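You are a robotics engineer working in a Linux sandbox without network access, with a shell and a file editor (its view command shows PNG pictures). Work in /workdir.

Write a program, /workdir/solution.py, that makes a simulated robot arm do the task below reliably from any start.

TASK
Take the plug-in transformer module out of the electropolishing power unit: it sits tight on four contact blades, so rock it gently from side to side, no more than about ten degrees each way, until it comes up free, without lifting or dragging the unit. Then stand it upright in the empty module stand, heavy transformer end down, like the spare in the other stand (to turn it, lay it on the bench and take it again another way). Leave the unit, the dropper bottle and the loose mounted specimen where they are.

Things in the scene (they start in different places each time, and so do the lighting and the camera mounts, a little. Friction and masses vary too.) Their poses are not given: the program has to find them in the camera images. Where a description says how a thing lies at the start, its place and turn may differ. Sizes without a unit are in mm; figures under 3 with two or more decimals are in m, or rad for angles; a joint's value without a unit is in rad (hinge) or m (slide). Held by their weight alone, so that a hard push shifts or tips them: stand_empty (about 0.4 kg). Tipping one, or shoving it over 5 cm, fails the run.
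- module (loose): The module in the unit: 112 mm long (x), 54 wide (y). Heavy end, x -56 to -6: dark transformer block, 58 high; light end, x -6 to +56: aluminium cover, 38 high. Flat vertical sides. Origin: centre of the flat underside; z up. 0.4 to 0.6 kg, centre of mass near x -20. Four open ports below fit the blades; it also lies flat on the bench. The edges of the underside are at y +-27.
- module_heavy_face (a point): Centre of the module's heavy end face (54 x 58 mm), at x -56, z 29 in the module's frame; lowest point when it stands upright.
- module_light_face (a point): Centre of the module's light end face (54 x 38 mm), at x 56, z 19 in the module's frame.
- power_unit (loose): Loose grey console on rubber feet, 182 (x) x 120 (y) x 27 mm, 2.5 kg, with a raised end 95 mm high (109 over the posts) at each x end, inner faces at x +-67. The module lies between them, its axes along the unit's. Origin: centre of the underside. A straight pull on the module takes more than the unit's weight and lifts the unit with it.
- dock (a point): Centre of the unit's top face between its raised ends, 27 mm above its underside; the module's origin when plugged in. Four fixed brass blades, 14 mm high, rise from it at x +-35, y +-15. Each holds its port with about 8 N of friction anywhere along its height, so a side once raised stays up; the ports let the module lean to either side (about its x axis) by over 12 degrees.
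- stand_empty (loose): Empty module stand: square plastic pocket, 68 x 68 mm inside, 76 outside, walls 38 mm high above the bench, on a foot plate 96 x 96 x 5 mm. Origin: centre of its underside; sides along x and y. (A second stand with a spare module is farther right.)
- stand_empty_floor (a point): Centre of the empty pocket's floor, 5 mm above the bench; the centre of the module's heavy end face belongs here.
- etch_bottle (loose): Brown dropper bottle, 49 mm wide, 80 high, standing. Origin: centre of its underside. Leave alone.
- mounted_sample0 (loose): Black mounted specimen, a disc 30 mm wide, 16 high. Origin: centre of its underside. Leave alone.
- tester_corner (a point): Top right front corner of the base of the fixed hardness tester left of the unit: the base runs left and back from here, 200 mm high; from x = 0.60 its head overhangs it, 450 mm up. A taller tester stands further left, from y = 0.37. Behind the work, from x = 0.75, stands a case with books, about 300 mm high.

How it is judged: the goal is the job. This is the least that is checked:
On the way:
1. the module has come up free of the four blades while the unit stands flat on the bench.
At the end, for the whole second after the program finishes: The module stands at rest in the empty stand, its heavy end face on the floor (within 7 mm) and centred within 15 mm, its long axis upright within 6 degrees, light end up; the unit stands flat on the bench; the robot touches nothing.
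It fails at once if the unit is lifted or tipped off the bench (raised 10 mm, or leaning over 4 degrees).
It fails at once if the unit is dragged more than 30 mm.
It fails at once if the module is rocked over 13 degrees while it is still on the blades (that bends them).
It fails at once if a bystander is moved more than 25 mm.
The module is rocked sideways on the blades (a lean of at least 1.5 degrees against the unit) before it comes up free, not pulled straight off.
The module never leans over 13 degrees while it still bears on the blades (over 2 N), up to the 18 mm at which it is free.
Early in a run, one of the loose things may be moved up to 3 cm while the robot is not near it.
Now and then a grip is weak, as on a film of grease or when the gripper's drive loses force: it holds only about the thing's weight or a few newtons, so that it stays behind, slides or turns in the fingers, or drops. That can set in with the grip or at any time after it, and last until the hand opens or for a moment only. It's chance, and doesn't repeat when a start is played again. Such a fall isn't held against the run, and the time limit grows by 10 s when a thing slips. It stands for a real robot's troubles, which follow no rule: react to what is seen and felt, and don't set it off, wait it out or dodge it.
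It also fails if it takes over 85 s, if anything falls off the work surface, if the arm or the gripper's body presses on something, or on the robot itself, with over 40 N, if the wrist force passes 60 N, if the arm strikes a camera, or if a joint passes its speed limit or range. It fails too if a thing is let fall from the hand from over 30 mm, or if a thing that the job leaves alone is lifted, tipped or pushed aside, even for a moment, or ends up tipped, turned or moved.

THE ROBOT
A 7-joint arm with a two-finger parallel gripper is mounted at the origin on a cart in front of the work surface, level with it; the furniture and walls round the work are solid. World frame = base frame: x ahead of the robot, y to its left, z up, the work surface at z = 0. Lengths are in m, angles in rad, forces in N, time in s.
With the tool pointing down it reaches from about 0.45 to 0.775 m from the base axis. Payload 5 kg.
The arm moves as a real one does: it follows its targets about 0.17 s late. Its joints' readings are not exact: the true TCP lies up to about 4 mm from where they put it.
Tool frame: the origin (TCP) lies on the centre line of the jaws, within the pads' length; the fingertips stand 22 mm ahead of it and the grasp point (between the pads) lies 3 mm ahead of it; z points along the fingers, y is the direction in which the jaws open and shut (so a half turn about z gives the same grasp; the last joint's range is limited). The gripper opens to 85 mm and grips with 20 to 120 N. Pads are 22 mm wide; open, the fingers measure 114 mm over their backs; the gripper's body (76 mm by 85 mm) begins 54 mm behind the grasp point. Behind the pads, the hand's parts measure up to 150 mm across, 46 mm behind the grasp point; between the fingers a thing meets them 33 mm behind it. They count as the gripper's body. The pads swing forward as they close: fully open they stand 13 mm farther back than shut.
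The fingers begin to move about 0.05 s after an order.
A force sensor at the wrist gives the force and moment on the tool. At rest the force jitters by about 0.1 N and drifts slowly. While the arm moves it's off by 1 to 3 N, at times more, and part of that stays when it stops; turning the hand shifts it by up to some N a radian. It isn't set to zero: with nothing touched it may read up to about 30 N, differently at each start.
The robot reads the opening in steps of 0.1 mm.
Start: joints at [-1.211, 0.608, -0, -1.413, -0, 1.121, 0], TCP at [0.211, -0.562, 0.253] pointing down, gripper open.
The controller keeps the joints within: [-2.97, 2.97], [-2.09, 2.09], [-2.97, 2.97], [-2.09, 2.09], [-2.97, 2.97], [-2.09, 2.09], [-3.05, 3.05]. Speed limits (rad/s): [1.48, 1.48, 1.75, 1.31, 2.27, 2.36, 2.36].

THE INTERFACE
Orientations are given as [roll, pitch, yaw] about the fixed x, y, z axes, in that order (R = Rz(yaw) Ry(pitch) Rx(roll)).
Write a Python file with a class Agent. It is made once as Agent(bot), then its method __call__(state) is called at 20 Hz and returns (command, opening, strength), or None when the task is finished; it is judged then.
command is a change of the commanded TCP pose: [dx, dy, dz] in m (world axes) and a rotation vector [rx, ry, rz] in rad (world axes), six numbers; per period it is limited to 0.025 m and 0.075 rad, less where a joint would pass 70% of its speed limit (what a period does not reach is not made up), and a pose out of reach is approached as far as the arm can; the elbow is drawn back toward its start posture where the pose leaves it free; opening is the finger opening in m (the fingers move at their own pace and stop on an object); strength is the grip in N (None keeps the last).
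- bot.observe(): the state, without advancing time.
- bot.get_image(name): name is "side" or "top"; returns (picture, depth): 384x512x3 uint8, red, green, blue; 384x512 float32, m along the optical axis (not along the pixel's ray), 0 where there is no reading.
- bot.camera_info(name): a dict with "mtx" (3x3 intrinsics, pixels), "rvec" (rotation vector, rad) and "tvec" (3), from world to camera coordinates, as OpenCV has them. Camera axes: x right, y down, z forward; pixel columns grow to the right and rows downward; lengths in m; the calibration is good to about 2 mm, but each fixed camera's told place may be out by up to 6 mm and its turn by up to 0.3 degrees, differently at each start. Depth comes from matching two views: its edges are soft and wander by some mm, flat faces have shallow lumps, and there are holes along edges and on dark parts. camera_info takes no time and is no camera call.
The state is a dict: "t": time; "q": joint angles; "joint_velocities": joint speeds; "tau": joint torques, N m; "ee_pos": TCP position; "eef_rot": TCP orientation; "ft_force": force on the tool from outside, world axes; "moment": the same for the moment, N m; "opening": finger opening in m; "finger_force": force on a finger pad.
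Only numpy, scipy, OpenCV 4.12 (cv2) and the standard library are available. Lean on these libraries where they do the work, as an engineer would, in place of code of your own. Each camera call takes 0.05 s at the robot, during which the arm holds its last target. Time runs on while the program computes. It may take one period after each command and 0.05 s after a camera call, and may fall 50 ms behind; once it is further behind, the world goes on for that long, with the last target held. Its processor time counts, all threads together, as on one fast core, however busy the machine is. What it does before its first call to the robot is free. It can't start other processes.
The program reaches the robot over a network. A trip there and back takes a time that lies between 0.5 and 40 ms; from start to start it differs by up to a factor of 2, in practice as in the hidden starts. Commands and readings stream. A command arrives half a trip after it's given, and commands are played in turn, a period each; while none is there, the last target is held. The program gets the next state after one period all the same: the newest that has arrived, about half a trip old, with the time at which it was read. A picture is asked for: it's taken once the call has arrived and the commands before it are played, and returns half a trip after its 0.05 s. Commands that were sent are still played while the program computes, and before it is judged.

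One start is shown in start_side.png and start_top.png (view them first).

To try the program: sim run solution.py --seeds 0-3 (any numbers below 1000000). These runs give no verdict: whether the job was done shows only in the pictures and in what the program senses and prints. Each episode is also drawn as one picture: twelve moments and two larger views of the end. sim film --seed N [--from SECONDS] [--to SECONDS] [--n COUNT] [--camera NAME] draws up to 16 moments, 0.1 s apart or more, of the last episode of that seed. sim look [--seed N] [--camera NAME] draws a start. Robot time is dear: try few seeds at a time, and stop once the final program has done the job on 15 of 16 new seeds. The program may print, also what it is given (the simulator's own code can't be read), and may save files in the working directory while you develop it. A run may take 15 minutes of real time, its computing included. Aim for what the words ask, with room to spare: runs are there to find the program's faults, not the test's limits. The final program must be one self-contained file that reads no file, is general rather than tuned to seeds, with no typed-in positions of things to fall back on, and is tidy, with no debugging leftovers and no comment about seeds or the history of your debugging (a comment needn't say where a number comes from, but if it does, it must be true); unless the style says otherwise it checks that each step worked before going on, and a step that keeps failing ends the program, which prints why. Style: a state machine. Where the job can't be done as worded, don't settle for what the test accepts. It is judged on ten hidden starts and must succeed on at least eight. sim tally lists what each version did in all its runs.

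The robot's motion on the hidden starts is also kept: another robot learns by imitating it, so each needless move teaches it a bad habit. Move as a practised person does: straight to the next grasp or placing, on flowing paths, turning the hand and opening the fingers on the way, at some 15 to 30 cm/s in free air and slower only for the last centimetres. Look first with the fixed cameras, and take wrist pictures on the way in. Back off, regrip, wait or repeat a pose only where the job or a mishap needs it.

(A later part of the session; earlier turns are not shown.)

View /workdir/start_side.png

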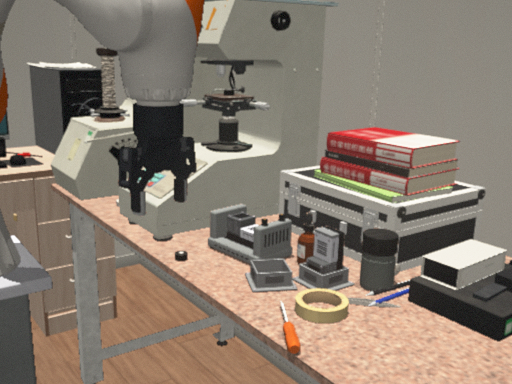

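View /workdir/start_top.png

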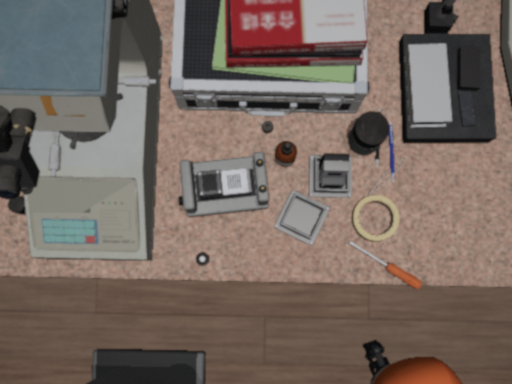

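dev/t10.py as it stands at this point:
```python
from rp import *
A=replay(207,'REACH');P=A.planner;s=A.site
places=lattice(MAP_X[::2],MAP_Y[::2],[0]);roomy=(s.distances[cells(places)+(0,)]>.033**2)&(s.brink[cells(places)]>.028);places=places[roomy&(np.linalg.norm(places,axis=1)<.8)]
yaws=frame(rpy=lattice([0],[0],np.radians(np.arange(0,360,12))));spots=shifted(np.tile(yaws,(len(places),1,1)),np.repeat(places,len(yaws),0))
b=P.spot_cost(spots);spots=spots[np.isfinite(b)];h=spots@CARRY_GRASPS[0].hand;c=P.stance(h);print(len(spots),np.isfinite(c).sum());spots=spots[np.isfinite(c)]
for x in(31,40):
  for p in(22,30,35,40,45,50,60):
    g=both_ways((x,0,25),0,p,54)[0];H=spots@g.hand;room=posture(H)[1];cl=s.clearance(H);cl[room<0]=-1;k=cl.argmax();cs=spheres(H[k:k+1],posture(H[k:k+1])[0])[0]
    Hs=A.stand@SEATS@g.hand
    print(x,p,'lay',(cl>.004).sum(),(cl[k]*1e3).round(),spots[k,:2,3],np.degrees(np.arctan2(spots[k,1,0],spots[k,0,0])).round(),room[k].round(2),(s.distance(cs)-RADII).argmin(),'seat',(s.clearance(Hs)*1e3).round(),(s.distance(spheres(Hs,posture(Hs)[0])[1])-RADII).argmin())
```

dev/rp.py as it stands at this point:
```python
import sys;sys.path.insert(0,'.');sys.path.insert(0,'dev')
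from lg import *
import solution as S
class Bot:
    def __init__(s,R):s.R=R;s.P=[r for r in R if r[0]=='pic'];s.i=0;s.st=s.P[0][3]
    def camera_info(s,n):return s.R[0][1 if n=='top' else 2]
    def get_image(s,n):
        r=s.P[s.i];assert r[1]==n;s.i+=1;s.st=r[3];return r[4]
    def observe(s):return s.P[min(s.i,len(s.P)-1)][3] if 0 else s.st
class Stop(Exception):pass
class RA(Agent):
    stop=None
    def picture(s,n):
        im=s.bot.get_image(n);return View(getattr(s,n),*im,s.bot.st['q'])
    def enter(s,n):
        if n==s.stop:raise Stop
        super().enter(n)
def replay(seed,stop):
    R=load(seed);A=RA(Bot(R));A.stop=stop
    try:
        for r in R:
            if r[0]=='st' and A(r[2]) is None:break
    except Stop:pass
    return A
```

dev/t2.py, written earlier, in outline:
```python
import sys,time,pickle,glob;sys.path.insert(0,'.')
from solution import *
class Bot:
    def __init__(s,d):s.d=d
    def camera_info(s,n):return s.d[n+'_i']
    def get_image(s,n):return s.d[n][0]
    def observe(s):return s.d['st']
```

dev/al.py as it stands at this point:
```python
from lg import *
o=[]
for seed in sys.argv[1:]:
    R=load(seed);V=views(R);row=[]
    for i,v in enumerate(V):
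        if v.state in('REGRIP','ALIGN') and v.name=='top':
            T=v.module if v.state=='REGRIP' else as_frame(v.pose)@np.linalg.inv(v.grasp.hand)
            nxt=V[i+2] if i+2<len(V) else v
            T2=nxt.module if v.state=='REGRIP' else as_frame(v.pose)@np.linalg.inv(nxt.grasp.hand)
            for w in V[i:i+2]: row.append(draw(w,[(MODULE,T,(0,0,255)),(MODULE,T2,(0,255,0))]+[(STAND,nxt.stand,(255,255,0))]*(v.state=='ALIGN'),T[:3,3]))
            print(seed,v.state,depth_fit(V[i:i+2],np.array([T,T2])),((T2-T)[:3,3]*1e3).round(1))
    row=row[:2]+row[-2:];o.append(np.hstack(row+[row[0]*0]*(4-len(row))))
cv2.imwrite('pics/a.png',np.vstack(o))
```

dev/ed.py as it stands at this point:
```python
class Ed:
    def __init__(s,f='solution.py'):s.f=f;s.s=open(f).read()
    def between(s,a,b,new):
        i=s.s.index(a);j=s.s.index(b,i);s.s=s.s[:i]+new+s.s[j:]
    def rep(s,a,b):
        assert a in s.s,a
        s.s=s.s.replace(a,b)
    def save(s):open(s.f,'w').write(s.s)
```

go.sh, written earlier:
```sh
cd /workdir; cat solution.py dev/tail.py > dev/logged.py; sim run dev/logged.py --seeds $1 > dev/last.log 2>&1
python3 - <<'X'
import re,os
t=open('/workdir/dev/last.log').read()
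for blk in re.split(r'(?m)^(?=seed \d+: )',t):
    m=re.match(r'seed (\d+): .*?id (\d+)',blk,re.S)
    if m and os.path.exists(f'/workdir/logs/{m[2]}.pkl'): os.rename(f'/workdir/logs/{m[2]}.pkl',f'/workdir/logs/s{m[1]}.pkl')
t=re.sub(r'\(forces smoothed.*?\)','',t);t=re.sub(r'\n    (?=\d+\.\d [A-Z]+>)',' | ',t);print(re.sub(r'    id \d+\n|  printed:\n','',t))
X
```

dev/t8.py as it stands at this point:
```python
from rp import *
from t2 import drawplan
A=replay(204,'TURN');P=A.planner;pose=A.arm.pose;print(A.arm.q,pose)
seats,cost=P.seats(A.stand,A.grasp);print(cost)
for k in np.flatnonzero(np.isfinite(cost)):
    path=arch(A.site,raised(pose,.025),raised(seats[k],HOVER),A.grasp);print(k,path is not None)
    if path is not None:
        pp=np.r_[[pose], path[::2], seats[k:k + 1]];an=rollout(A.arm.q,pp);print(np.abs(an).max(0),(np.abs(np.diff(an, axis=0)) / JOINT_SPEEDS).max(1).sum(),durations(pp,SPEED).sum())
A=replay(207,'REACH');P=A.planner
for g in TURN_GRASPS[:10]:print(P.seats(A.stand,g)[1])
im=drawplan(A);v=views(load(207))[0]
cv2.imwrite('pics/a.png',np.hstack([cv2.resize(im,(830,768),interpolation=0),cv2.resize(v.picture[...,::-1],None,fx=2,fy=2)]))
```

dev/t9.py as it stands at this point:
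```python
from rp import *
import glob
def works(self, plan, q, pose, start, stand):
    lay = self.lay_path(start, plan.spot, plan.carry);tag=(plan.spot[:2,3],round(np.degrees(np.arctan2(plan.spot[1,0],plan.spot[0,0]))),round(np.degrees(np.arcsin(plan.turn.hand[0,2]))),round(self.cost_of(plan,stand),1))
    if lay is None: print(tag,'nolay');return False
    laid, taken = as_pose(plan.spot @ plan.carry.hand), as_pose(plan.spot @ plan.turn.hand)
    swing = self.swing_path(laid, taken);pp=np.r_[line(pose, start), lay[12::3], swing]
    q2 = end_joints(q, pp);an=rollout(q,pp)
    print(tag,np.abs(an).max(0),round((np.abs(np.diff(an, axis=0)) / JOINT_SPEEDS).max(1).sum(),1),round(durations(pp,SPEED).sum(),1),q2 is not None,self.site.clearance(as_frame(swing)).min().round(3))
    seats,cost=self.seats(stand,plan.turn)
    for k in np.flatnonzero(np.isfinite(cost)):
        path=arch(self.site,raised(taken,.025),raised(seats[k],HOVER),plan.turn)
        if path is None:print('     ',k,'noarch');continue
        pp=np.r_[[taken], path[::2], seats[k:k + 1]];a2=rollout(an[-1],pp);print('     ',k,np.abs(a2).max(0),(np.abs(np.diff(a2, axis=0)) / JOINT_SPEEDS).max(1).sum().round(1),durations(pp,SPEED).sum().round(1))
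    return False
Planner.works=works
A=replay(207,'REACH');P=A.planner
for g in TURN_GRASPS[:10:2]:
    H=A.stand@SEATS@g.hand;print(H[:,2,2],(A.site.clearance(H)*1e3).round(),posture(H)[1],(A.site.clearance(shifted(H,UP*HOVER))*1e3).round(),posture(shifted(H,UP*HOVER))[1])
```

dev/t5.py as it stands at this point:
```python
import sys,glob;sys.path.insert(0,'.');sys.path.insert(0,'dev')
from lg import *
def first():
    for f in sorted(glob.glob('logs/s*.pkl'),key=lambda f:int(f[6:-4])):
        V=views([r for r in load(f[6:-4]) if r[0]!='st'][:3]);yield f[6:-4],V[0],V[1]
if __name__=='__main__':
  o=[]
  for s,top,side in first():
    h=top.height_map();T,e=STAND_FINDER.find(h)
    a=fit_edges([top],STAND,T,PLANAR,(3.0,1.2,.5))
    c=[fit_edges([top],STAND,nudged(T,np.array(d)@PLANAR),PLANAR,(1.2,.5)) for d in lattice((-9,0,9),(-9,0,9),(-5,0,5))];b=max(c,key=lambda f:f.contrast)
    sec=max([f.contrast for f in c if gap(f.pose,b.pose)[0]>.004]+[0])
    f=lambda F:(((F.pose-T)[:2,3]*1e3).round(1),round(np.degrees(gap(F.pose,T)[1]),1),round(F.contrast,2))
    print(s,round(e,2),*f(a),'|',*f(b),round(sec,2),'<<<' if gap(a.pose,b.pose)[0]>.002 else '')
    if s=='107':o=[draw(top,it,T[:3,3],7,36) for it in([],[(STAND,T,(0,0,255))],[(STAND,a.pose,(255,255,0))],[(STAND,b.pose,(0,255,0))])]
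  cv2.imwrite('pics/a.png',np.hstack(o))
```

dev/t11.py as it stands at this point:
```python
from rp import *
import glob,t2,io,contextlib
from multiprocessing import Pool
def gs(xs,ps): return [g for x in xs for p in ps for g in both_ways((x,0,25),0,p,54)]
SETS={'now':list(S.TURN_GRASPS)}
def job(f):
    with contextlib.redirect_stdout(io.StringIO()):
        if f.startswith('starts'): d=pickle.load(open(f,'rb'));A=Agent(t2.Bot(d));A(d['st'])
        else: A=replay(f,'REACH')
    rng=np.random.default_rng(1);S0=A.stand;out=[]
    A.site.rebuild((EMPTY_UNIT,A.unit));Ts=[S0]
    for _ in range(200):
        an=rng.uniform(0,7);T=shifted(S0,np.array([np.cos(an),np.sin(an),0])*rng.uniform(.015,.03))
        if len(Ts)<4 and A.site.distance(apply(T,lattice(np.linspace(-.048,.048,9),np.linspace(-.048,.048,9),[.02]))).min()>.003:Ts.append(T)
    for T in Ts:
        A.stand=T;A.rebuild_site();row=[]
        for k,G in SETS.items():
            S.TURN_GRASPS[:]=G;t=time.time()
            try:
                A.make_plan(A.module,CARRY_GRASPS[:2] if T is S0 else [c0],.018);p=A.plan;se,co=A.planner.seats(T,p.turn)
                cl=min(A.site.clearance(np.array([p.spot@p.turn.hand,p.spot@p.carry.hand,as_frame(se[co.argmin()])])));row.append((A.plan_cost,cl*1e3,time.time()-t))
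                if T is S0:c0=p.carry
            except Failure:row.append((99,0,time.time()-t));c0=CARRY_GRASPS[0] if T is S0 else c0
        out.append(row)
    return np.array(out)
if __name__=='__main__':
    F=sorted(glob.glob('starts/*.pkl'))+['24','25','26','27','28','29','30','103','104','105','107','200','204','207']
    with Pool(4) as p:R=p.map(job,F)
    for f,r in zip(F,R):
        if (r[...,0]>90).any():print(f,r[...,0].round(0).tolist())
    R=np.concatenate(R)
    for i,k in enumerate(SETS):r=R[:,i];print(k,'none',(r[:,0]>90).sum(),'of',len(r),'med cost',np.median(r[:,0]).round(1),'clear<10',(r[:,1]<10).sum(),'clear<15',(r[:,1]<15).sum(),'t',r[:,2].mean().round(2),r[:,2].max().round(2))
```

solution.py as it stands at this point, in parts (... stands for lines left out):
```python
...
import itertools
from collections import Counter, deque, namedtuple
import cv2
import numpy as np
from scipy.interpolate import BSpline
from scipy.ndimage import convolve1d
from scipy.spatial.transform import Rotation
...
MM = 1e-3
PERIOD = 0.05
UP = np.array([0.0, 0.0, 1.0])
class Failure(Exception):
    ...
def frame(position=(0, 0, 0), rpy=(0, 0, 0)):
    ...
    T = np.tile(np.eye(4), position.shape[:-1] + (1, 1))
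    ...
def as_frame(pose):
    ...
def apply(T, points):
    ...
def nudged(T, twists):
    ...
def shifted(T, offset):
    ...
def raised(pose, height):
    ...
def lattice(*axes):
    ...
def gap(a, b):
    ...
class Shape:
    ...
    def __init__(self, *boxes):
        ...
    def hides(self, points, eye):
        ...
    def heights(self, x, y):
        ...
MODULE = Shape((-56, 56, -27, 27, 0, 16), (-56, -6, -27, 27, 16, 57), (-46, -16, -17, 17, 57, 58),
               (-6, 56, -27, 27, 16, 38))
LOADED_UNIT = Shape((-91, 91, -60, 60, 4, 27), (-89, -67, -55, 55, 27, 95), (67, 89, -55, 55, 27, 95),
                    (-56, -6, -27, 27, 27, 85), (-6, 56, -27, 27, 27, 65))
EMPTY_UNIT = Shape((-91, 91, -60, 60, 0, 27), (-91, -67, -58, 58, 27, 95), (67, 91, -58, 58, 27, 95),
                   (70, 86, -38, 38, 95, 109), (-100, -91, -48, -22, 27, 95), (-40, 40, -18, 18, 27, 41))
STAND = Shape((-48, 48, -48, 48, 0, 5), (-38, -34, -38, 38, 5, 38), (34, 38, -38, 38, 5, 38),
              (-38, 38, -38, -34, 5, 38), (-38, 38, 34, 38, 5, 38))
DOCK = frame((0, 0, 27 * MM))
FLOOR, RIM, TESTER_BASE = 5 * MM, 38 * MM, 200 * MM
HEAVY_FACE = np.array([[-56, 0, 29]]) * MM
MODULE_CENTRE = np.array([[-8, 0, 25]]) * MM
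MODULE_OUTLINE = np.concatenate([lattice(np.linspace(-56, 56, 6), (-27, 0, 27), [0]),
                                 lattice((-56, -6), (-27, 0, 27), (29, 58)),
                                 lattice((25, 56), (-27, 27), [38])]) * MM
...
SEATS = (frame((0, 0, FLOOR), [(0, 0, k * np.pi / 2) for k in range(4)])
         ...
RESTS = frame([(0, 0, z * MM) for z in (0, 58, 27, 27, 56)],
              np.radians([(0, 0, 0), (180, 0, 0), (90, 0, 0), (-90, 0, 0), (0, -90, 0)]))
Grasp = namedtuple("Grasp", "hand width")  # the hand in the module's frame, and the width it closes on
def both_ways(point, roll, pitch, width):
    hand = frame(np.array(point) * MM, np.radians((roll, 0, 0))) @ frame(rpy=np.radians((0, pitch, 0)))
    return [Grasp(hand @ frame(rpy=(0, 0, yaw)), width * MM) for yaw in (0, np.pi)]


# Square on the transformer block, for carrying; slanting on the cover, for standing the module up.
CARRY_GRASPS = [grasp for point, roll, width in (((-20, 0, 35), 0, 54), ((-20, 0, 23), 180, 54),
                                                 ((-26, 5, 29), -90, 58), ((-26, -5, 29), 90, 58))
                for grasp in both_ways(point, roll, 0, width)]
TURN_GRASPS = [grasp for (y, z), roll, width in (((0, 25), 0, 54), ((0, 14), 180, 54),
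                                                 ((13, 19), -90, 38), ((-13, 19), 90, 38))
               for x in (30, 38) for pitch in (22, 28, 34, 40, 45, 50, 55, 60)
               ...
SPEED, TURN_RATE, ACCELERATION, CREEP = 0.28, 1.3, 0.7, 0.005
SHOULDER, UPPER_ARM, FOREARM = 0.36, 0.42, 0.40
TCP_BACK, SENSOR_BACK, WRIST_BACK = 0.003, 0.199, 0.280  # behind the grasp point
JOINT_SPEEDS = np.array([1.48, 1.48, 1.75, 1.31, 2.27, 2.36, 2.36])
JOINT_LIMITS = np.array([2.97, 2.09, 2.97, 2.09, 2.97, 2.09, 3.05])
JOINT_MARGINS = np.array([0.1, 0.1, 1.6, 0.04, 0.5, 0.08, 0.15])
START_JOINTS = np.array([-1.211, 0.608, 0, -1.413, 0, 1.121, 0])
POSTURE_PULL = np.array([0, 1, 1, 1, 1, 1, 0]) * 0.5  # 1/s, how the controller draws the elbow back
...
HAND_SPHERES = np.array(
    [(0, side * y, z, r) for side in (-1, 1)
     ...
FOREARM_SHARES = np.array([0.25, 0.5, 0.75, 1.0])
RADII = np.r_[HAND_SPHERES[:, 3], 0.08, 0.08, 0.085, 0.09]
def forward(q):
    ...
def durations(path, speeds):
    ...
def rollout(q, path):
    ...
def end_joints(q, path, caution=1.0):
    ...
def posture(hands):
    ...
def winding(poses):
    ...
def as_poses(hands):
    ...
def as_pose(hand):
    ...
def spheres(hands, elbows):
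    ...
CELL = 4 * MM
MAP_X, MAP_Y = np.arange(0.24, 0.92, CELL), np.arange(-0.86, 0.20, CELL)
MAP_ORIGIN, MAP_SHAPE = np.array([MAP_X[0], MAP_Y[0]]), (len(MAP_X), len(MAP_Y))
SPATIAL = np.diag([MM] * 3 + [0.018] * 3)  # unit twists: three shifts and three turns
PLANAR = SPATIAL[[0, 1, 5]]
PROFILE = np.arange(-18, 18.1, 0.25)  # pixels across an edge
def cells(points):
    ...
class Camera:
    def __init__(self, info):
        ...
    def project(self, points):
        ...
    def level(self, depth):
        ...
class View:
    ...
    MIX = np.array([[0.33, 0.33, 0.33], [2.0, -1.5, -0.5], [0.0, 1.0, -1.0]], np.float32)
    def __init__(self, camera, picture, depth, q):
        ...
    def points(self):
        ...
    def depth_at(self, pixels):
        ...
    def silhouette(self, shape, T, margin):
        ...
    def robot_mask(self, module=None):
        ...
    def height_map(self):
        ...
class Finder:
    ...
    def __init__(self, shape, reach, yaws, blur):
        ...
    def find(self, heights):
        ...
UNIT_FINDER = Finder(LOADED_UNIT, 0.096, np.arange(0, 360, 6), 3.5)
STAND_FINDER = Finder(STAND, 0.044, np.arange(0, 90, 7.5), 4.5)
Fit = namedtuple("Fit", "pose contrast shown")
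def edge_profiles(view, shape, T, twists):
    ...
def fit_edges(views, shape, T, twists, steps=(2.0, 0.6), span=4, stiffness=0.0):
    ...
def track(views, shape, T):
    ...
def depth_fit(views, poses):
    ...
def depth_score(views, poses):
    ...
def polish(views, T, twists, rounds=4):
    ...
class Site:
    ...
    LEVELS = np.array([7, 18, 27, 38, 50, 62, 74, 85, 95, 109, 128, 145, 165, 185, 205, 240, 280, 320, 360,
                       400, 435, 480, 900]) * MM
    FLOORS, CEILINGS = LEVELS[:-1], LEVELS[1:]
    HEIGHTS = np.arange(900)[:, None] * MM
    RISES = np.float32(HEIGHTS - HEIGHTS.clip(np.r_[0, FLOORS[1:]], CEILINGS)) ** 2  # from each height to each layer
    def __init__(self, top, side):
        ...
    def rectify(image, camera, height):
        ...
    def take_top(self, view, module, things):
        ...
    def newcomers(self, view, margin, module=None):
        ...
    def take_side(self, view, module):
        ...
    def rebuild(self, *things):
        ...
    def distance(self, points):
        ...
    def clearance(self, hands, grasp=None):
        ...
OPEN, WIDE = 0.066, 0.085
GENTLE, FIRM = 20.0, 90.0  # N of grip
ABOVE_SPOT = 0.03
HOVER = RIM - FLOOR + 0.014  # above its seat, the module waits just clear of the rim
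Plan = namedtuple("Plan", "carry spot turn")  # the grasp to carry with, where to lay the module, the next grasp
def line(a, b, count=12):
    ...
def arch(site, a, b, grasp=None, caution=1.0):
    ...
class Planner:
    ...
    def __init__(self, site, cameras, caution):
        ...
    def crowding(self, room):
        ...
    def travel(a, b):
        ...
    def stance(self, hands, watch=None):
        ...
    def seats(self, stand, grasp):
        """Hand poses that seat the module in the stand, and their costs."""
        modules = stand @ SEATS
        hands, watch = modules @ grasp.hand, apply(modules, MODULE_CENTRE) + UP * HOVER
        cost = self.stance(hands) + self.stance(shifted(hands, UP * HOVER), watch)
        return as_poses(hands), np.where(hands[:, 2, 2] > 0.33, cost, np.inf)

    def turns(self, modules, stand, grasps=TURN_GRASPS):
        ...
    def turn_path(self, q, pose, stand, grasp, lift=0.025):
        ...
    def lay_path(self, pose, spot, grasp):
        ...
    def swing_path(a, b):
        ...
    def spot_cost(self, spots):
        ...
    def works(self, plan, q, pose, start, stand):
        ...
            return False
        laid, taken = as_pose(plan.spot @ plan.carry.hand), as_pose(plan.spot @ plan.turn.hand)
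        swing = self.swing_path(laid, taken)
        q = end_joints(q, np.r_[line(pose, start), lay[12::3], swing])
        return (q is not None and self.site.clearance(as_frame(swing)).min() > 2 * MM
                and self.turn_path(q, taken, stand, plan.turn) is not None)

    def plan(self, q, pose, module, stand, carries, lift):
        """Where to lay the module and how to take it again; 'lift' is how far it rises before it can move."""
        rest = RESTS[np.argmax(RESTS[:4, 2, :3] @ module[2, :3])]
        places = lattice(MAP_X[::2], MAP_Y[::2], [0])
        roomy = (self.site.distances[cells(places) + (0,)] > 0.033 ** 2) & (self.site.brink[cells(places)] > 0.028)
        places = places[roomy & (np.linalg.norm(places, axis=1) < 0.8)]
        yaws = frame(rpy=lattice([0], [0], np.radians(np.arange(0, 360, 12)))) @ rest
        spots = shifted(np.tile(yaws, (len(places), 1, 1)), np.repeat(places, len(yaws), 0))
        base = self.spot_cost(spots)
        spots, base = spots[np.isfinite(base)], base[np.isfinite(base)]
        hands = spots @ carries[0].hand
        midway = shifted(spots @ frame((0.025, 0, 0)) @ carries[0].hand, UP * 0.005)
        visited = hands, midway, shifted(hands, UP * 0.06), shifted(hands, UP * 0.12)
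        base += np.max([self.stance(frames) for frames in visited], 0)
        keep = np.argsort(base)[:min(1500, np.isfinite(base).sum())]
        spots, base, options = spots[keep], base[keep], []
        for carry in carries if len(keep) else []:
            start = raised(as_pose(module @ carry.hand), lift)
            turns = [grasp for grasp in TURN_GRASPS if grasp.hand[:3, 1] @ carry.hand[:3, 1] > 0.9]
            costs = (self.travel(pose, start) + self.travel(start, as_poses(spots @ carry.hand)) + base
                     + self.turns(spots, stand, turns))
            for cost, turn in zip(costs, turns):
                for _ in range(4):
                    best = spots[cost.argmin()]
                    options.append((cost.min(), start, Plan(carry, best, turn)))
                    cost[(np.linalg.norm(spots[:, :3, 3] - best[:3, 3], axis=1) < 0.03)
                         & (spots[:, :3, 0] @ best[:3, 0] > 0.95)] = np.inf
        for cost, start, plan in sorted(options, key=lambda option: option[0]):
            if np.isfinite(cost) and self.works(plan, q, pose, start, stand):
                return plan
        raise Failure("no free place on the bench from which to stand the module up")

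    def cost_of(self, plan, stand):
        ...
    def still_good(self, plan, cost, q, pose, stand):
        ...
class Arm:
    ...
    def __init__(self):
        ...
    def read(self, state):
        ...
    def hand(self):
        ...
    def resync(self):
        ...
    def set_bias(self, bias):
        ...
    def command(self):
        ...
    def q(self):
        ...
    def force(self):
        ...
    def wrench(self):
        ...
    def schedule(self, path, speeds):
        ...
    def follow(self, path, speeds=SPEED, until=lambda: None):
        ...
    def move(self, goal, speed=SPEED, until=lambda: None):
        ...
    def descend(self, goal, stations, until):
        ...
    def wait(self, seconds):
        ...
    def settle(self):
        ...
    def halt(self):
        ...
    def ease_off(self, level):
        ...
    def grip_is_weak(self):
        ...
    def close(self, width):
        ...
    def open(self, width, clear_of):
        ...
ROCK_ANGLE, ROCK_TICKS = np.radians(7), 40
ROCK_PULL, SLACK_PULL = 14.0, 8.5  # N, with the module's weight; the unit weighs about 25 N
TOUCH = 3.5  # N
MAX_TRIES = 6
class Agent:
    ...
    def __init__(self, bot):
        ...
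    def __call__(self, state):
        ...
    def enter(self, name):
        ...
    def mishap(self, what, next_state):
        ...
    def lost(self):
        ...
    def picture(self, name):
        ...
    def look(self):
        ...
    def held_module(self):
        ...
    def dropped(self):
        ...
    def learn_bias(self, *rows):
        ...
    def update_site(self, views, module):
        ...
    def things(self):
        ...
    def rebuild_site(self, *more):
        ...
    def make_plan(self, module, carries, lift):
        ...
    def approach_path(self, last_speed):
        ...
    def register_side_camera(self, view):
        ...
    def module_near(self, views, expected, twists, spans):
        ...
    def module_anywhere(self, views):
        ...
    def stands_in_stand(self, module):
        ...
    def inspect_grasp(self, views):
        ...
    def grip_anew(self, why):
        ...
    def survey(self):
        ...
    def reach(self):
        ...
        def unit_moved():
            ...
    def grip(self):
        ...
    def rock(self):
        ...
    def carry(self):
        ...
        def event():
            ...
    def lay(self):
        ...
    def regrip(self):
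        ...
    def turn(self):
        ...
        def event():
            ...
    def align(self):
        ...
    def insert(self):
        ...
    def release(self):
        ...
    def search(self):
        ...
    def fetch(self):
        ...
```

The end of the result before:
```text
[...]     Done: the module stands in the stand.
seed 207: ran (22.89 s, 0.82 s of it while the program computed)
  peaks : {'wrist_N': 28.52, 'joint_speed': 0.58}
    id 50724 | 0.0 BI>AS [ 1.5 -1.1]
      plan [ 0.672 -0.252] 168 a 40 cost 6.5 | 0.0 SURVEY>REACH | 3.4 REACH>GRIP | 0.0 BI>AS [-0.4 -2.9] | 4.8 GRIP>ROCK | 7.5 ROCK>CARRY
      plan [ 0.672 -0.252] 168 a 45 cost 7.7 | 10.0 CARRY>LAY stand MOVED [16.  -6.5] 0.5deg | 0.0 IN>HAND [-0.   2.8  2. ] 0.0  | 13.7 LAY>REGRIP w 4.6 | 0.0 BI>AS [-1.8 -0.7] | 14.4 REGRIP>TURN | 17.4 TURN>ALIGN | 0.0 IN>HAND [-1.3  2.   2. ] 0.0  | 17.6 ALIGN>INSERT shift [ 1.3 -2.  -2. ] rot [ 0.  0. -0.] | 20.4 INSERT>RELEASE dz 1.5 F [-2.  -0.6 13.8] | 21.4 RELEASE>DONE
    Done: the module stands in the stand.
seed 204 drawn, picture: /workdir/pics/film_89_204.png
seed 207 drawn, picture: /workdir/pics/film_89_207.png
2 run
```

```bash
cd /workdir && sim run solution.py --seeds 300-307 | sed 's/(forces smoothed.*limit)//' | grep -v 'printed:'
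```

```text
seed 300: ran (23.86 s, 0.92 s of it while the program computed)
  peaks : {'wrist_N': 29.94, 'joint_speed': 0.58}
    Done: the module stands in the stand.
seed 301: ran (1.79 s, 0.36 s of it while the program computed)
  peaks : {'wrist_N': 0.03, 'joint_speed': 0.0}
    Stopped in SURVEY: no free place on the bench from which to stand the module up.
seed 302: ran (23.72 s, 1.11 s of it while the program computed)
  peaks : {'wrist_N': 24.19, 'joint_speed': 0.59}
    Done: the module stands in the stand.
seed 303: ran (23.48 s, 0.69 s of it while the program computed)
  peaks : {'wrist_N': 18.75, 'joint_speed': 0.58}
    Done: the module stands in the stand.
seed 304: ran (25.23 s, 0.67 s of it while the program computed)
  peaks : {'wrist_N': 31.86, 'joint_speed': 0.59}
    20.2 s, INSERT: the module met the rim; going to INSERT.
    Done: the module stands in the stand.
seed 305: ran (24.24 s, 0.57 s of it while the program computed)
  peaks : {'wrist_N': 20.99, 'joint_speed': 0.58}
    Done: the module stands in the stand.
seed 306: ran (23.29 s, 0.78 s of it while the program computed)
  peaks : {'wrist_N': 19.38, 'joint_speed': 0.58}
    Done: the module stands in the stand.
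seed 307: ran (23.42 s, 0.82 s of it while the program computed)
  peaks : {'wrist_N': 20.3, 'joint_speed': 0.58}
    Done: the module stands in the stand.
seed 300 drawn, picture: /workdir/pics/film_97_300.png
seed 302 drawn, picture: /workdir/pics/film_97_302.png
seed 303 drawn, picture: /workdir/pics/film_97_303.png
seed 304 drawn, picture: /workdir/pics/film_97_304.png
seed 305 drawn, picture: /workdir/pics/film_97_305.png
seed 306 drawn, picture: /workdir/pics/film_97_306.png
seed 307 drawn, picture: /workdir/pics/film_97_307.png
8 run
```

```bash
cd /workdir && bash dev/go.sh 301,304; sed -i 's/replay(207/replay(301/' dev/t9.py dev/t10.py; sed -i 's/TURN_GRASPS\[:10:2\]/TURN_GRASPS[:32:2]/' dev/t9.py; OMP_NUM_THREADS=1 python3 dev/t9.py | head -70;  OMP_NUM_THREADS=1 python3 dev/t10.py; cat > dev/t8.py <<'X'
from rp import *
from t2 import drawplan
A=replay(sys.argv[1],'REACH')
im=drawplan(A);v=views(load(sys.argv[1]))[0]
cv2.imwrite('pics/a.png',np.hstack([cv2.resize(im,(830,768),interpolation=0),cv2.resize(v.picture[...,::-1],None,fx=2,fy=2)]))
X
python3 dev/t8.py 301
```

View /workdir/pics/a.png

```text
seed 301: ran (1.73 s, 0.3 s of it while the program computed)
  peaks : {'wrist_N': 0.03, 'joint_speed': 0.0}
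    id 96009 | 0.0 BI>AS [ 2.4 -1.7]
    Stopped in SURVEY: no free place on the bench from which to stand the module up.
seed 304: ran (24.81 s, 0.69 s of it while the program computed)
  peaks : {'wrist_N': 26.85, 'joint_speed': 0.59}
    id 335639 | 0.0 BI>AS [ 0.2 -0.1]
      plan [ 0.432 -0.54 ] 144 a 34 cost 7.5 | 0.0 SURVEY>REACH | 3.4 REACH>GRIP | 0.0 BI>AS [-2.3  1.5] | 4.8 GRIP>ROCK | 7.7 ROCK>CARRY | 10.4 CARRY>LAY stand MOVED [27.5 -8.7] 0.0deg | 0.0 IN>HAND [3.6 1.6 4.6] 0.0  | 13.7 LAY>REGRIP w 4.8 | 0.0 BI>AS [0.8 6.1] | 14.4 REGRIP>TURN | 17.5 TURN>ALIGN | 0.0 IN>HAND [ 5.  -0.4  1.3] 0.0  | 17.8 ALIGN>INSERT shift [-5.   0.4 -1.3] rot [0. 0. 0.]
    19.7 s, INSERT: the module met the rim; going to INSERT. | 19.7 INSERT>INSERT dz 40.6 F [-0.5 -0.2  0.8] | 22.4 INSERT>RELEASE dz 0.7 F [-0.2  0.8 11.1] | 23.4 RELEASE>DONE
    Done: the module stands in the stand.
seed 304 drawn, picture: /workdir/pics/film_99_304.png
2 run

Stopped in SURVEY: no free place on the bench from which to stand the module up.
[0.37 0.37 0.37 0.37] [ 16.  40. -41. -41.] [ 0.3  -0.49 -0.4   0.24] [ 45.  71. -11. -27.] [ 0.26 -0.51 -0.41  0.2 ]
[0.47 0.47 0.47 0.47] [ 16.  40. -14. -27.] [ 0.29 -0.4  -0.4   0.23] [45. 74.  6. -0.] [ 0.26 -0.41 -0.4   0.2 ]
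[0.56 0.56 0.56 0.56] [17. 39. 16. -2.] [ 0.29 -0.4  -0.26  0.23] [45. 74. 27. 29.] [ 0.26 -0.4  -0.15  0.21]
[0.64 0.64 0.64 0.64] [18. 39. 24. 13.] [ 0.3  -0.12  0.03  0.24] [45. 74. 44. 57.] [ 0.28 -0.09  0.01  0.23]
[0.71 0.71 0.71 0.71] [19. 39. 25. 19.] [0.31 0.08 0.16 0.26] [45. 74. 44. 64.] [0.3  0.04 0.12 0.25]
[0.77 0.77 0.77 0.77] [20. 39. 25. 25.] [0.33 0.22 0.28 0.29] [44. 74. 44. 70.] [0.32 0.17 0.23 0.28]
[0.82 0.82 0.82 0.82] [21. 39. 26. 33.] [0.36 0.34 0.39 0.32] [44. 74. 44. 76.] [0.35 0.28 0.33 0.31]
[0.87 0.87 0.87 0.87] [21. 38. 26. 38.] [0.39 0.45 0.5  0.36] [43. 73. 43. 81.] [0.39 0.39 0.44 0.36]
[0.37 0.37 0.37 0.37] [ 18.  48. -36. -41.] [ 0.29 -0.49 -0.4   0.23] [ 52.  76. -10. -22.] [ 0.26 -0.52 -0.42  0.19]
[0.47 0.47 0.47 0.47] [ 20.  48.  -8. -24.] [ 0.29 -0.4  -0.4   0.22] [52. 78.  9.  6.] [ 0.25 -0.41 -0.4   0.19]
[0.56 0.56 0.56 0.56] [21. 47. 19.  2.] [ 0.29 -0.4  -0.22  0.23] [51. 78. 28. 36.] [ 0.26 -0.4  -0.15  0.2 ]
[0.64 0.64 0.64 0.64] [22. 47. 26. 20.] [ 0.29 -0.11  0.03  0.24] [51. 78. 50. 64.] [ 0.28 -0.1  -0.    0.22]
[0.71 0.71 0.71 0.71] [23. 47. 26. 27.] [0.31 0.08 0.15 0.26] [51. 78. 50. 72.] [0.3  0.04 0.11 0.25]
[0.77 0.77 0.77 0.77] [25. 47. 26. 32.] [0.33 0.21 0.27 0.29] [50. 78. 50. 77.] [0.32 0.16 0.22 0.28]
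[0.82 0.82 0.82 0.82] [26. 47. 26. 40.] [0.36 0.33 0.38 0.32] [50. 78. 50. 84.] [0.36 0.27 0.32 0.32]
[0.87 0.87 0.87 0.87] [26. 46. 26. 45.] [0.39 0.44 0.49 0.36] [49. 77. 49. 87.] [0.39 0.38 0.43 0.36]
Stopped in SURVEY: no free place on the bench from which to stand the module up.
2769 675
31 22 lay 1 7.0 [ 0.68 -0.25] -96.0 0.27 2 seat [ 16.  41. -41. -41.] 0
31 30 lay 0 1.0 [ 0.65 -0.32] -156.0 0.66 0 seat [ 17.  40.  -1. -19.] 0
31 35 lay 0 1.0 [ 0.65 -0.32] -156.0 0.63 0 seat [17. 40. 23.  1.] 0
31 40 lay 0 1.0 [ 0.65 -0.32] -156.0 0.61 0 seat [18. 40. 25. 13.] 0
31 45 lay 0 1.0 [ 0.65 -0.32] -156.0 0.6 0 seat [19. 40. 26. 20.] 0
31 50 lay 0 1.0 [ 0.65 -0.32] -156.0 0.59 0 seat [21. 40. 26. 26.] 0
31 60 lay 0 -2.0 [ 0.65 -0.32] -156.0 0.6 20 seat [22. 39. 26. 39.] 0
40 22 lay 0 3.0 [ 0.68 -0.25] -96.0 0.25 19 seat [ 19.  50. -34. -41.] 0
40 30 lay 0 1.0 [ 0.65 -0.32] -156.0 0.64 0 seat [ 21.  49.   6. -15.] 0
40 35 lay 0 1.0 [ 0.65 -0.32] -156.0 0.62 0 seat [22. 49. 24.  6.] 0
40 40 lay 0 1.0 [ 0.65 -0.32] -156.0 0.6 0 seat [23. 49. 26. 22.] 0
40 45 lay 0 1.0 [ 0.65 -0.32] -156.0 0.58 0 seat [25. 49. 27. 28.] 0
40 50 lay 0 1.0 [ 0.65 -0.32] -156.0 0.58 0 seat [26. 49. 27. 34.] 0
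40 60 lay 0 1.0 [ 0.66 -0.3 ] -144.0 0.78 0 seat [26. 48. 26. 47.] 0
Stopped in SURVEY: no free place on the bench from which to stand the module up.
```

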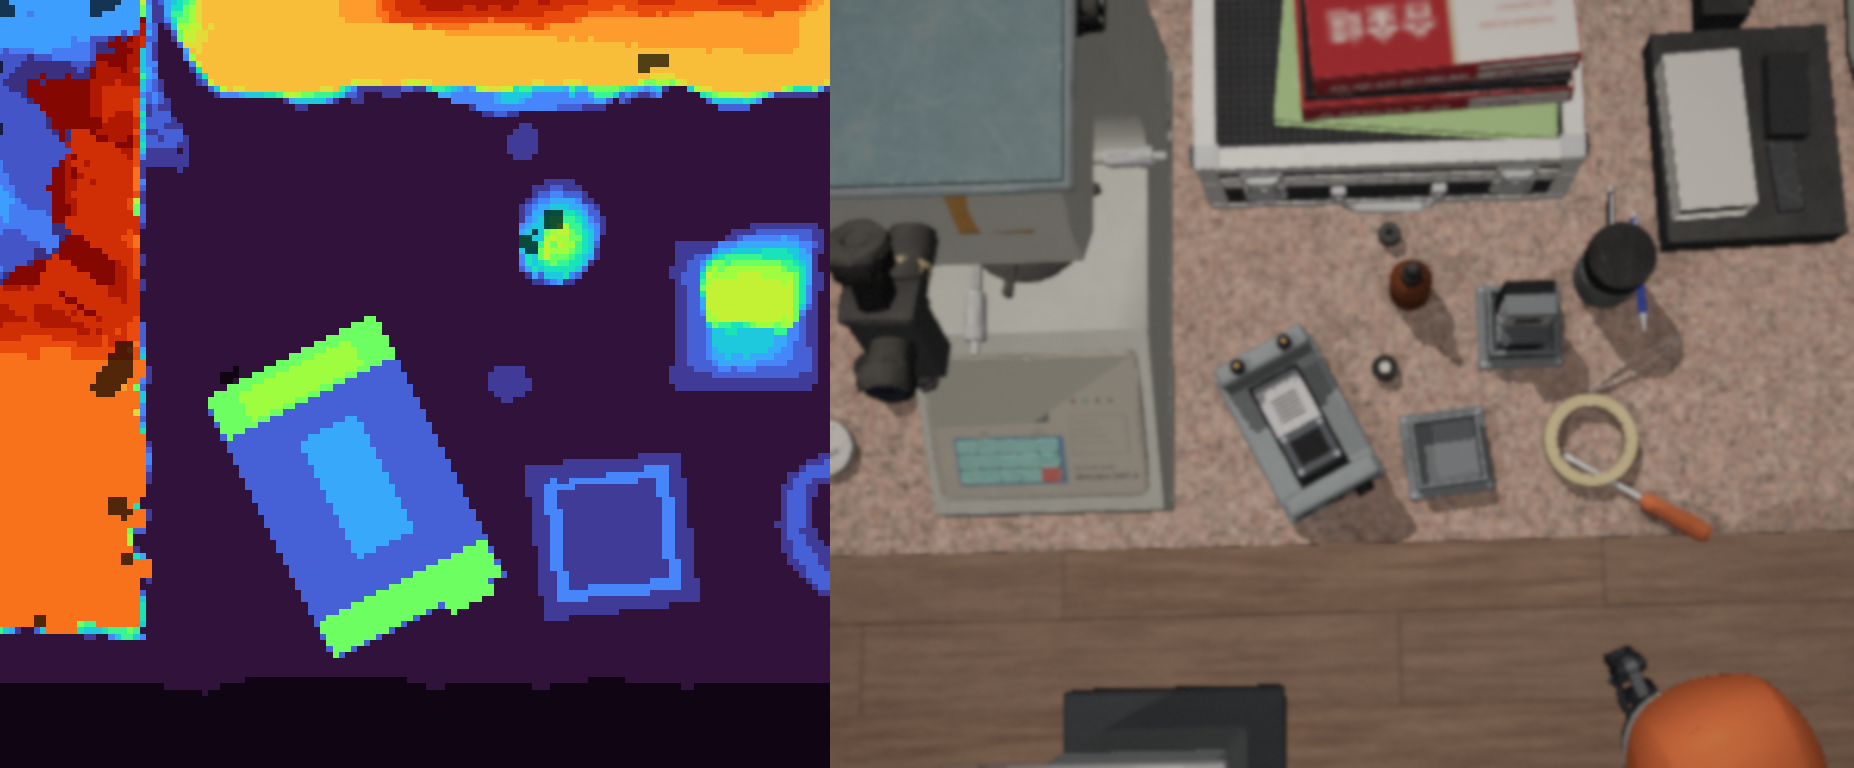

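```bash
cd /workdir && cat > dev/t10.py <<'X'
from rp import *
A=replay(301,'REACH');P=A.planner;s=A.site
places=lattice(MAP_X,MAP_Y,[0]);roomy=(s.distances[cells(places)+(0,)]>.033**2)&(s.brink[cells(places)]>.028);places=places[roomy&(np.linalg.norm(places,axis=1)<.85)]
yaws=frame(rpy=lattice([0],[0],np.radians(np.arange(0,360,6))));spots=shifted(np.tile(yaws,(len(places),1,1)),np.repeat(places,len(yaws),0))
b=P.spot_cost(spots);spots=spots[np.isfinite(b)];h=spots@CARRY_GRASPS[0].hand;c=P.stance(h);print(len(spots),np.isfinite(c).sum());spots=spots[np.isfinite(c)]
h=spots@CARRY_GRASPS[0].hand;mid=shifted(spots @ frame((0.025, 0, 0)) @ CARRY_GRASPS[0].hand, UP * 0.005)
C=np.array([np.where(posture(x)[1]>0,s.clearance(x),-1) for x in (h,mid,shifted(h,UP*.06),shifted(h,UP*.12))])
for x in(22,30,38):
  for p in(6,10,16,22,28,34):
    g=both_ways((x,0,25),0,p,54)[0];H=spots@g.hand;room=posture(H)[1];cl=s.clearance(H);cl[room<0]=-1;al=np.minimum(cl,C.min(0));k=al.argmax();cs=spheres(H[k:k+1],posture(H[k:k+1])[0])[0]
    Hs=A.stand@SEATS@g.hand
    print(x,p,'lay',(cl>.004).sum(),(al>.004).sum(),(cl[k]*1e3).round(),(C[:,k]*1e3).round(),spots[k,:2,3],np.degrees(np.arctan2(spots[k,1,0],spots[k,0,0])).round(),room[k].round(2),(s.distance(cs)-RADII).argmin(),'seat',(s.clearance(Hs)*1e3).round(),posture(Hs)[1])
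X
OMP_NUM_THREADS=1 python3 dev/t10.py; python3 dev/al.py 304
```

View /workdir/pics/a.png

```text
Stopped in SURVEY: no free place on the bench from which to stand the module up.
22256 5472
22 6 lay 482 395 10.0 [14. 28. 10. 30.] [ 0.69 -0.29] -150.0 0.59 16 seat [ 16.  13. -69. -60.] [ 0.39 -0.84 -0.67  0.32]
22 10 lay 192 126 8.0 [13.  8. 11. 28.] [ 0.7 -0.3] 162.0 0.75 18 seat [ 16.  28. -69. -56.] [ 0.36 -0.74 -0.59  0.29]
22 16 lay 54 11 6.0 [ 6.  7.  8. 22.] [ 0.69 -0.28] -102.0 0.27 19 seat [ 16.  32. -62. -53.] [ 0.33 -0.6  -0.49  0.26]
22 22 lay 18 2 6.0 [ 5.  4.  7. 21.] [ 0.69 -0.27] -90.0 0.06 19 seat [ 14.  32. -47. -41.] [ 0.31 -0.48 -0.4   0.24]
22 28 lay 4 0 1.0 [5. 4. 9. 9.] [ 0.68 -0.26] -102.0 0.28 3 seat [ 14.  32. -20. -29.] [ 0.3  -0.4  -0.4   0.24]
22 34 lay 0 0 -3.0 [ 4. 16.  4. 15.] [ 0.7  -0.26] -120.0 0.47 19 seat [14. 31. 10. -6.] [ 0.3  -0.4  -0.3   0.24]
30 6 lay 195 97 8.0 [10. 12. 16. 35.] [ 0.68 -0.28] -60.0 0.14 11 seat [ 16.  21. -69. -60.] [ 0.38 -0.84 -0.67  0.31]
30 10 lay 97 33 7.0 [ 6. 16. 14. 36.] [ 0.68 -0.28] -60.0 0.01 3 seat [ 16.  36. -69. -56.] [ 0.35 -0.74 -0.59  0.28]
30 16 lay 45 7 7.0 [ 8.  7.  6. 18.] [ 0.69 -0.28] -114.0 0.42 17 seat [ 16.  40. -62. -53.] [ 0.32 -0.6  -0.49  0.25]
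30 22 lay 16 0 4.0 [5. 4. 9. 9.] [ 0.68 -0.26] -102.0 0.33 3 seat [ 16.  40. -41. -41.] [ 0.3  -0.49 -0.4   0.24]
30 28 lay 0 0 0.0 [5. 3. 6. 6.] [ 0.68 -0.25] -102.0 0.3 19 seat [ 16.  40. -14. -27.] [ 0.29 -0.4  -0.4   0.23]
30 34 lay 0 0 -5.0 [17. -2. 27. 30.] [ 0.67 -0.28] -126.0 0.63 17 seat [17. 39. 16. -2.] [ 0.29 -0.4  -0.26  0.23]
38 6 lay 105 28 7.0 [12.  6.  9. 23.] [ 0.69 -0.28] -120.0 0.49 17 seat [ 17.  29. -69. -60.] [ 0.36 -0.84 -0.66  0.29]
38 10 lay 65 11 8.0 [ 8.  7.  6. 18.] [ 0.69 -0.28] -114.0 0.44 18 seat [ 17.  43. -70. -56.] [ 0.34 -0.74 -0.59  0.27]
38 16 lay 31 2 5.0 [ 5.  7. 12. 17.] [ 0.69 -0.27] -114.0 0.46 17 seat [ 18.  48. -60. -53.] [ 0.31 -0.61 -0.49  0.24]
38 22 lay 10 1 6.0 [4. 6. 6. 5.] [ 0.68 -0.25] -102.0 0.33 19 seat [ 18.  48. -36. -41.] [ 0.29 -0.49 -0.4   0.23]
38 28 lay 0 0 -1.0 [4. 4. 6. 5.] [ 0.68 -0.25] -108.0 0.39 19 seat [ 20.  48.  -8. -24.] [ 0.29 -0.4  -0.4   0.22]
38 34 lay 0 0 -4.0 [16. -4. 29. 46.] [ 0.66 -0.3 ] -156.0 0.62 2 seat [21. 47. 19.  2.] [ 0.29 -0.4  -0.22  0.23]
304 REGRIP (array([0.59, 0.73]), array([0.09, 0.02])) [7.9 1.6 0. ]
304 ALIGN (array([0.52, 0.64]), array([0.1 , 0.05])) [ 5.  -0.4  1.3]
```

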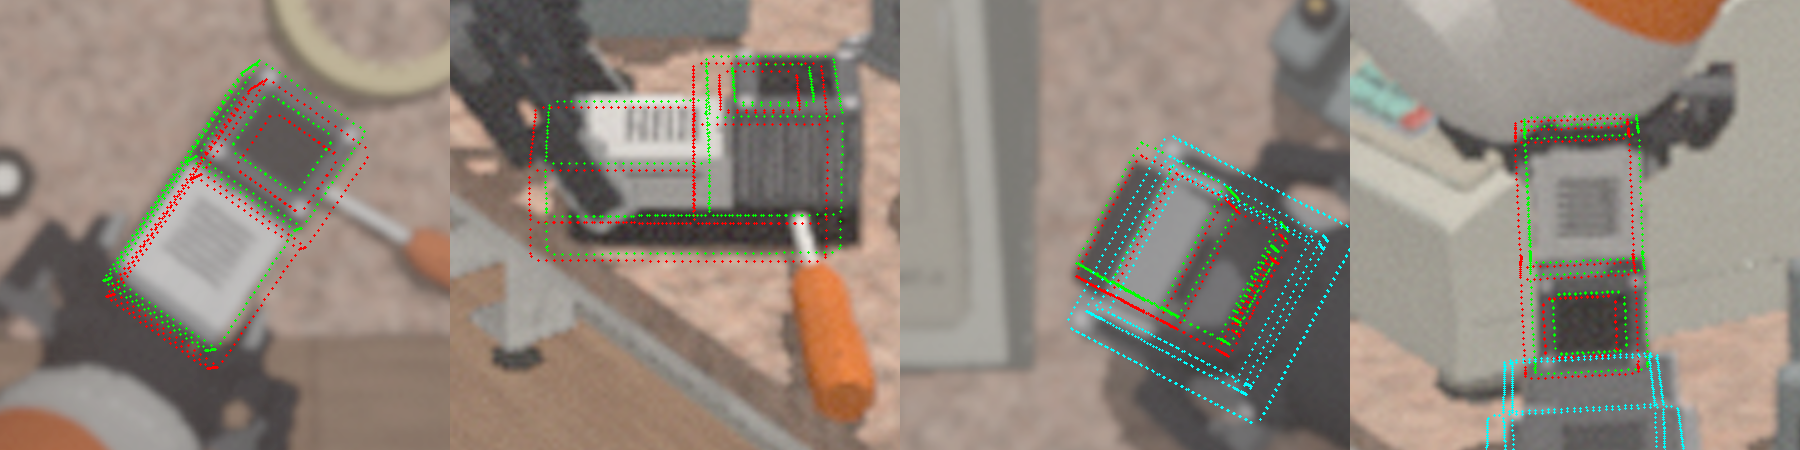

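```bash
cd /workdir && python3 - <<'X'
import sys;sys.path.insert(0,'dev')
from ed import Ed
e=Ed()
e.rep("for pitch in (22, 28, 34,","for pitch in (10, 16, 22, 28, 34,")
e.rep("""        return as_poses(hands), np.where(hands[:, 2, 2] > 0.33, cost, np.inf)
""","""        slope = hands[:, 2, 2]  # a hand that is nearly level brings the wrist close to the bench
        return as_poses(hands), np.where(slope > 0.15, cost + 15 * np.maximum(0.35 - slope, 0), np.inf)
""")
e.rep('''    def plan(self, q, pose, module, stand, carries, lift):
        """Where to lay the module and how to take it again; 'lift' is how far it rises before it can move."""
''','''    def plan(self, q, pose, module, stand, carries, lift, stride=2):
        """Where to lay the module and how to take it again; 'lift' is how far it rises before it can move.

        The search takes every 'stride'-th place and turn, and all of them if that finds nothing."""
''')
e.rep("lattice(MAP_X[::2], MAP_Y[::2], [0])","lattice(MAP_X[::stride], MAP_Y[::stride], [0])")
e.rep("np.arange(0, 360, 12)))) @ rest","np.arange(0, 360, 6 * stride)))) @ rest")
e.rep("keep = np.argsort(base)[:min(1500, np.isfinite(base).sum())]","keep = np.argsort(base)[:min(6000 // stride ** 2, np.isfinite(base).sum())]")
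e.rep("""        raise Failure("no free place""","""        if stride > 1:
            return self.plan(q, pose, module, stand, carries, lift, 1)
        raise Failure("no free place""")
e.save()
X
sed -i "s/'204','207'\]/'204','207','301','304']/; s/row.append((A.plan_cost,cl\*1e3,time.time()-t))/row.append((A.plan_cost,cl*1e3,time.time()-t));pt=round(np.degrees(np.arcsin(p.turn.hand[0,2])));(pt<20 or f=='301') and print(f,pt,np.array(row))/" dev/t11.py;  OMP_NUM_THREADS=1 OPENBLAS_NUM_THREADS=1 python3 dev/t11.py
cat > dev/t12.py <<'X'
from rp import *
import glob
for f in sorted(glob.glob('logs/s*.pkl'),key=lambda f:int(f[6:-4])):
    A=replay(f[6:-4],'REACH');o=A.unit_side_offset;c=Camera(A.bot.R[0][2]);print(f[6:-4],(A.side.R@(c.centre-A.side.centre)*1e3)[:2].round(1),(A.side.R@o*1e3)[:2].round(1),end=' | ')
X
cd /workdir; OMP_NUM_THREADS=1 PYTHONPATH=dev python3 dev/t12.py
```

```text
30 16 [[8.154 7.988 0.303]]
30 16 [[8.22  7.988 0.238]]
30 16 [[8.143 7.988 0.264]]
30 16 [[8.144 7.988 0.243]]
starts/s11.pkl 16 [[ 6.309 13.653  0.307]]
starts/s11.pkl 16 [[ 6.588 13.653  0.329]]
301 16 [[11.724  4.788  1.377]]
301 28 [[8.641 4.8   0.154]]
301 55 [[9.476 4.125 1.035]]
301 16 [[11.282  4.788  1.063]]
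now none 0 of 160 med cost 5.2 clear<10 43 clear<15 74 t 0.3 1.38
Traceback (most recent call last):
  File "/workdir/dev/t12.py", line 1, in <module>
    from rp import *
  File "/workdir/dev/rp.py", line 2, in <module>
    from lg import *
  File "/workdir/dev/lg.py", line 2, in <module>
    from solution import *
  File "/workdir/solution.py", line 13, in <module>
    import cv2
ModuleNotFoundError: No module named 'cv2'
```

```bash
cd /workdir; OMP_NUM_THREADS=1 python3 dev/t12.py; echo; bash dev/go.sh 301,30
```

```text
1 [12.8  5.9] [0.1 1. ] | 2 [-4.8 -2.7] [-2.1 -0.5] | 3 [1.6 3.3] [-1.6  1.5] | 4 [6.4 2.7] [-2.1  2.6] | 5 [-4.3 -2.1] [4.3 1. ] | 6 [-0.5 -4.8] [-1.6  2.7] | 7 [-6.9  1.6] [-1.1  1.1] | 8 [5.3 3.7] [1.1 3.2] | 9 [-10.7   5.3] [-0.  -0.5] | 10 [-2.1 -1.6] [-3.7  1.1] | 11 [ 4.3 -6.9] [1.6 0.5] | 12 [-4.8  2.7] [-0.1  1.1] | 13 [-5.3  3.7] [5.3 0. ] | 14 [1.6 4.8] [-0.   2.7] | 15 [1.6 4.8] [-2.7  2.1] | 16 [1.6 0. ] [0. 0.] | 17 [3.2 4.8] [1.1 0. ] | 18 [-1.6 -0.5] [1.6 1. ] | 19 [-0.5  3.2] [0.5 1.1] | 20 [-0.6 -1. ] [-3.2  3.7] | 21 [-3.8 13.3] [ 0.5 -1. ] | 22 [-0.5 -1.1] [1.  1.6] | 23 [-6.9  1.6] [ 1.  -0.5] | 24 [8.5 8. ] [-0.   1.6] | 25 [ 2.6 -5.3] [-1.  0.] | 26 [4.8 3.2] [2.7 1.6] | 27 [-1.1  1.6] [0.  2.1] | 28 [0.6 6.4] [-0.1  2.7] | 29 [5.3 0. ] [-1.5  1.6] | 30 [ 4.3 -0.6] [-1.1  0.6] | 103 [-3.8 -0. ] [-0.5  0.5] | 104 [4.3 2.1] [0.  2.7] | 105 [7.5 9.1] [0.5 0.5] | 107 [-10.2   2.2] [-0.5  0.5] | 200 [-2.1 -4.3] [0.5 2.1] | 204 [-4.8  0. ] [-1.1  3.2] | 207 [-3.7  2.7] [0. 0.] | 301 [-5.9 -5.3] [5.9 1.6] | 304 [-0.5  4.8] [9.  1.6] | 
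seed 301: ran (29.64 s, 2.07 s of it while the program computed)
  peaks : {'wrist_N': 17.99, 'joint_speed': 0.59}
    id 96009 | 0.0 BI>AS [ 2.4 -1.7]
      plan [ 0.688 -0.272] -90 a 16 cost 11.7 | 0.0 SURVEY>REACH | 4.6 REACH>GRIP | 0.0 BI>AS [ 2.8 -4.2] | 6.0 GRIP>ROCK | 9.4 ROCK>CARRY
      plan [ 0.576 -0.412] 180 a 28 cost 11.0 | 13.7 CARRY>LAY stand MOVED [-19.3  -8. ] 0.5deg | 0.0 IN>HAND [-4.   4.7 -2.7] 0.0  | 17.3 LAY>REGRIP w 5.1 | 0.0 BI>AS [-1.5 -7.1] | 18.4 REGRIP>TURN
    19.1 s, TURN: the module slips in the fingers; going to REGRIP. | 19.1 TURN>REGRIP | 20.3 REGRIP>TURN | 24.2 TURN>ALIGN | 0.0 IN>HAND [3.1 2.  2.7] 5.1 SLIPPED | 24.4 ALIGN>INSERT shift [-0.5 -1.7 -0.2] rot [-0.   5.1  0. ] | 27.2 INSERT>RELEASE dz -1.5 F [-2.6  1.2 11.6] | 28.2 RELEASE>DONE
    Done: the module stands in the stand.
seed 30: ran (32.37 s, 0.88 s of it while the program computed)
  peaks : {'wrist_N': 44.43, 'joint_speed': 0.59}
    id 142249 | 0.0 BI>AS [-1.7  1.3]
      plan [ 0.624 -0.204] -24 a 16 cost 8.2 | 0.0 SURVEY>REACH | 3.5 REACH>GRIP | 0.0 BI>AS [-4.3 -3. ] | 4.8 GRIP>ROCK | 7.9 ROCK>CARRY | 10.0 CARRY>LAY stand MOVED [17.2 12. ] 0.0deg | 0.0 IN>HAND [1.1 2.4 2.7] 0.0  | 13.2 LAY>REGRIP w 5.3 | 13.9 REGRIP>TURN | 17.6 TURN>ALIGN | 0.0 IN>HAND [ 1.4 -4.1 -0.1] 0.0  | 17.8 ALIGN>INSERT shift [-1.4  4.1  0.1] rot [ 0. -0.  0.]
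    20.1 s, INSERT: the module met the rim; going to INSERT. | 20.1 INSERT>INSERT dz 40.7 F [0.3 0.2 0.6]
    21.9 s, INSERT: the module met the rim; going to INSERT. | 21.9 INSERT>INSERT dz 40.6 F [ 0.1  0.  -0.3]
    23.9 s, INSERT: the module met the rim again; going to ALIGN. | 23.9 INSERT>ALIGN dz 43.3 F [ 0.3  0.3 -0.1] | 0.0 IN>HAND [-1.   2.2  0.6] 0.0  | 24.1 ALIGN>INSERT shift [5.6 6.7 6.4] rot [-0.  0.  0.]
    26.8 s, INSERT: the module met the rim; going to INSERT. | 26.8 INSERT>INSERT dz 40.9 F [-0.   0.1  0. ]
    28.6 s, INSERT: the module met the rim; going to INSERT. | 28.6 INSERT>INSERT dz 40.6 F [ 0.1 -0.2 -0.4]
    30.6 s, INSERT: the module met the rim again; going to ALIGN. | 30.6 INSERT>ALIGN dz 43.3 F [-0.1  0.1  0.4] | 0.0 IN>HAND [-0.4 -0.6  0. ] 0.0  | 30.8 ALIGN>INSERT shift [5.5 9.2 7.2] rot [0. 0. 0.]
    Stopped in ALIGN: INSERT has been tried 6 times without success.
seed 30 drawn, picture: /workdir/pics/film_101_30.png
seed 301 drawn, picture: /workdir/pics/film_101_301.png
2 run
```

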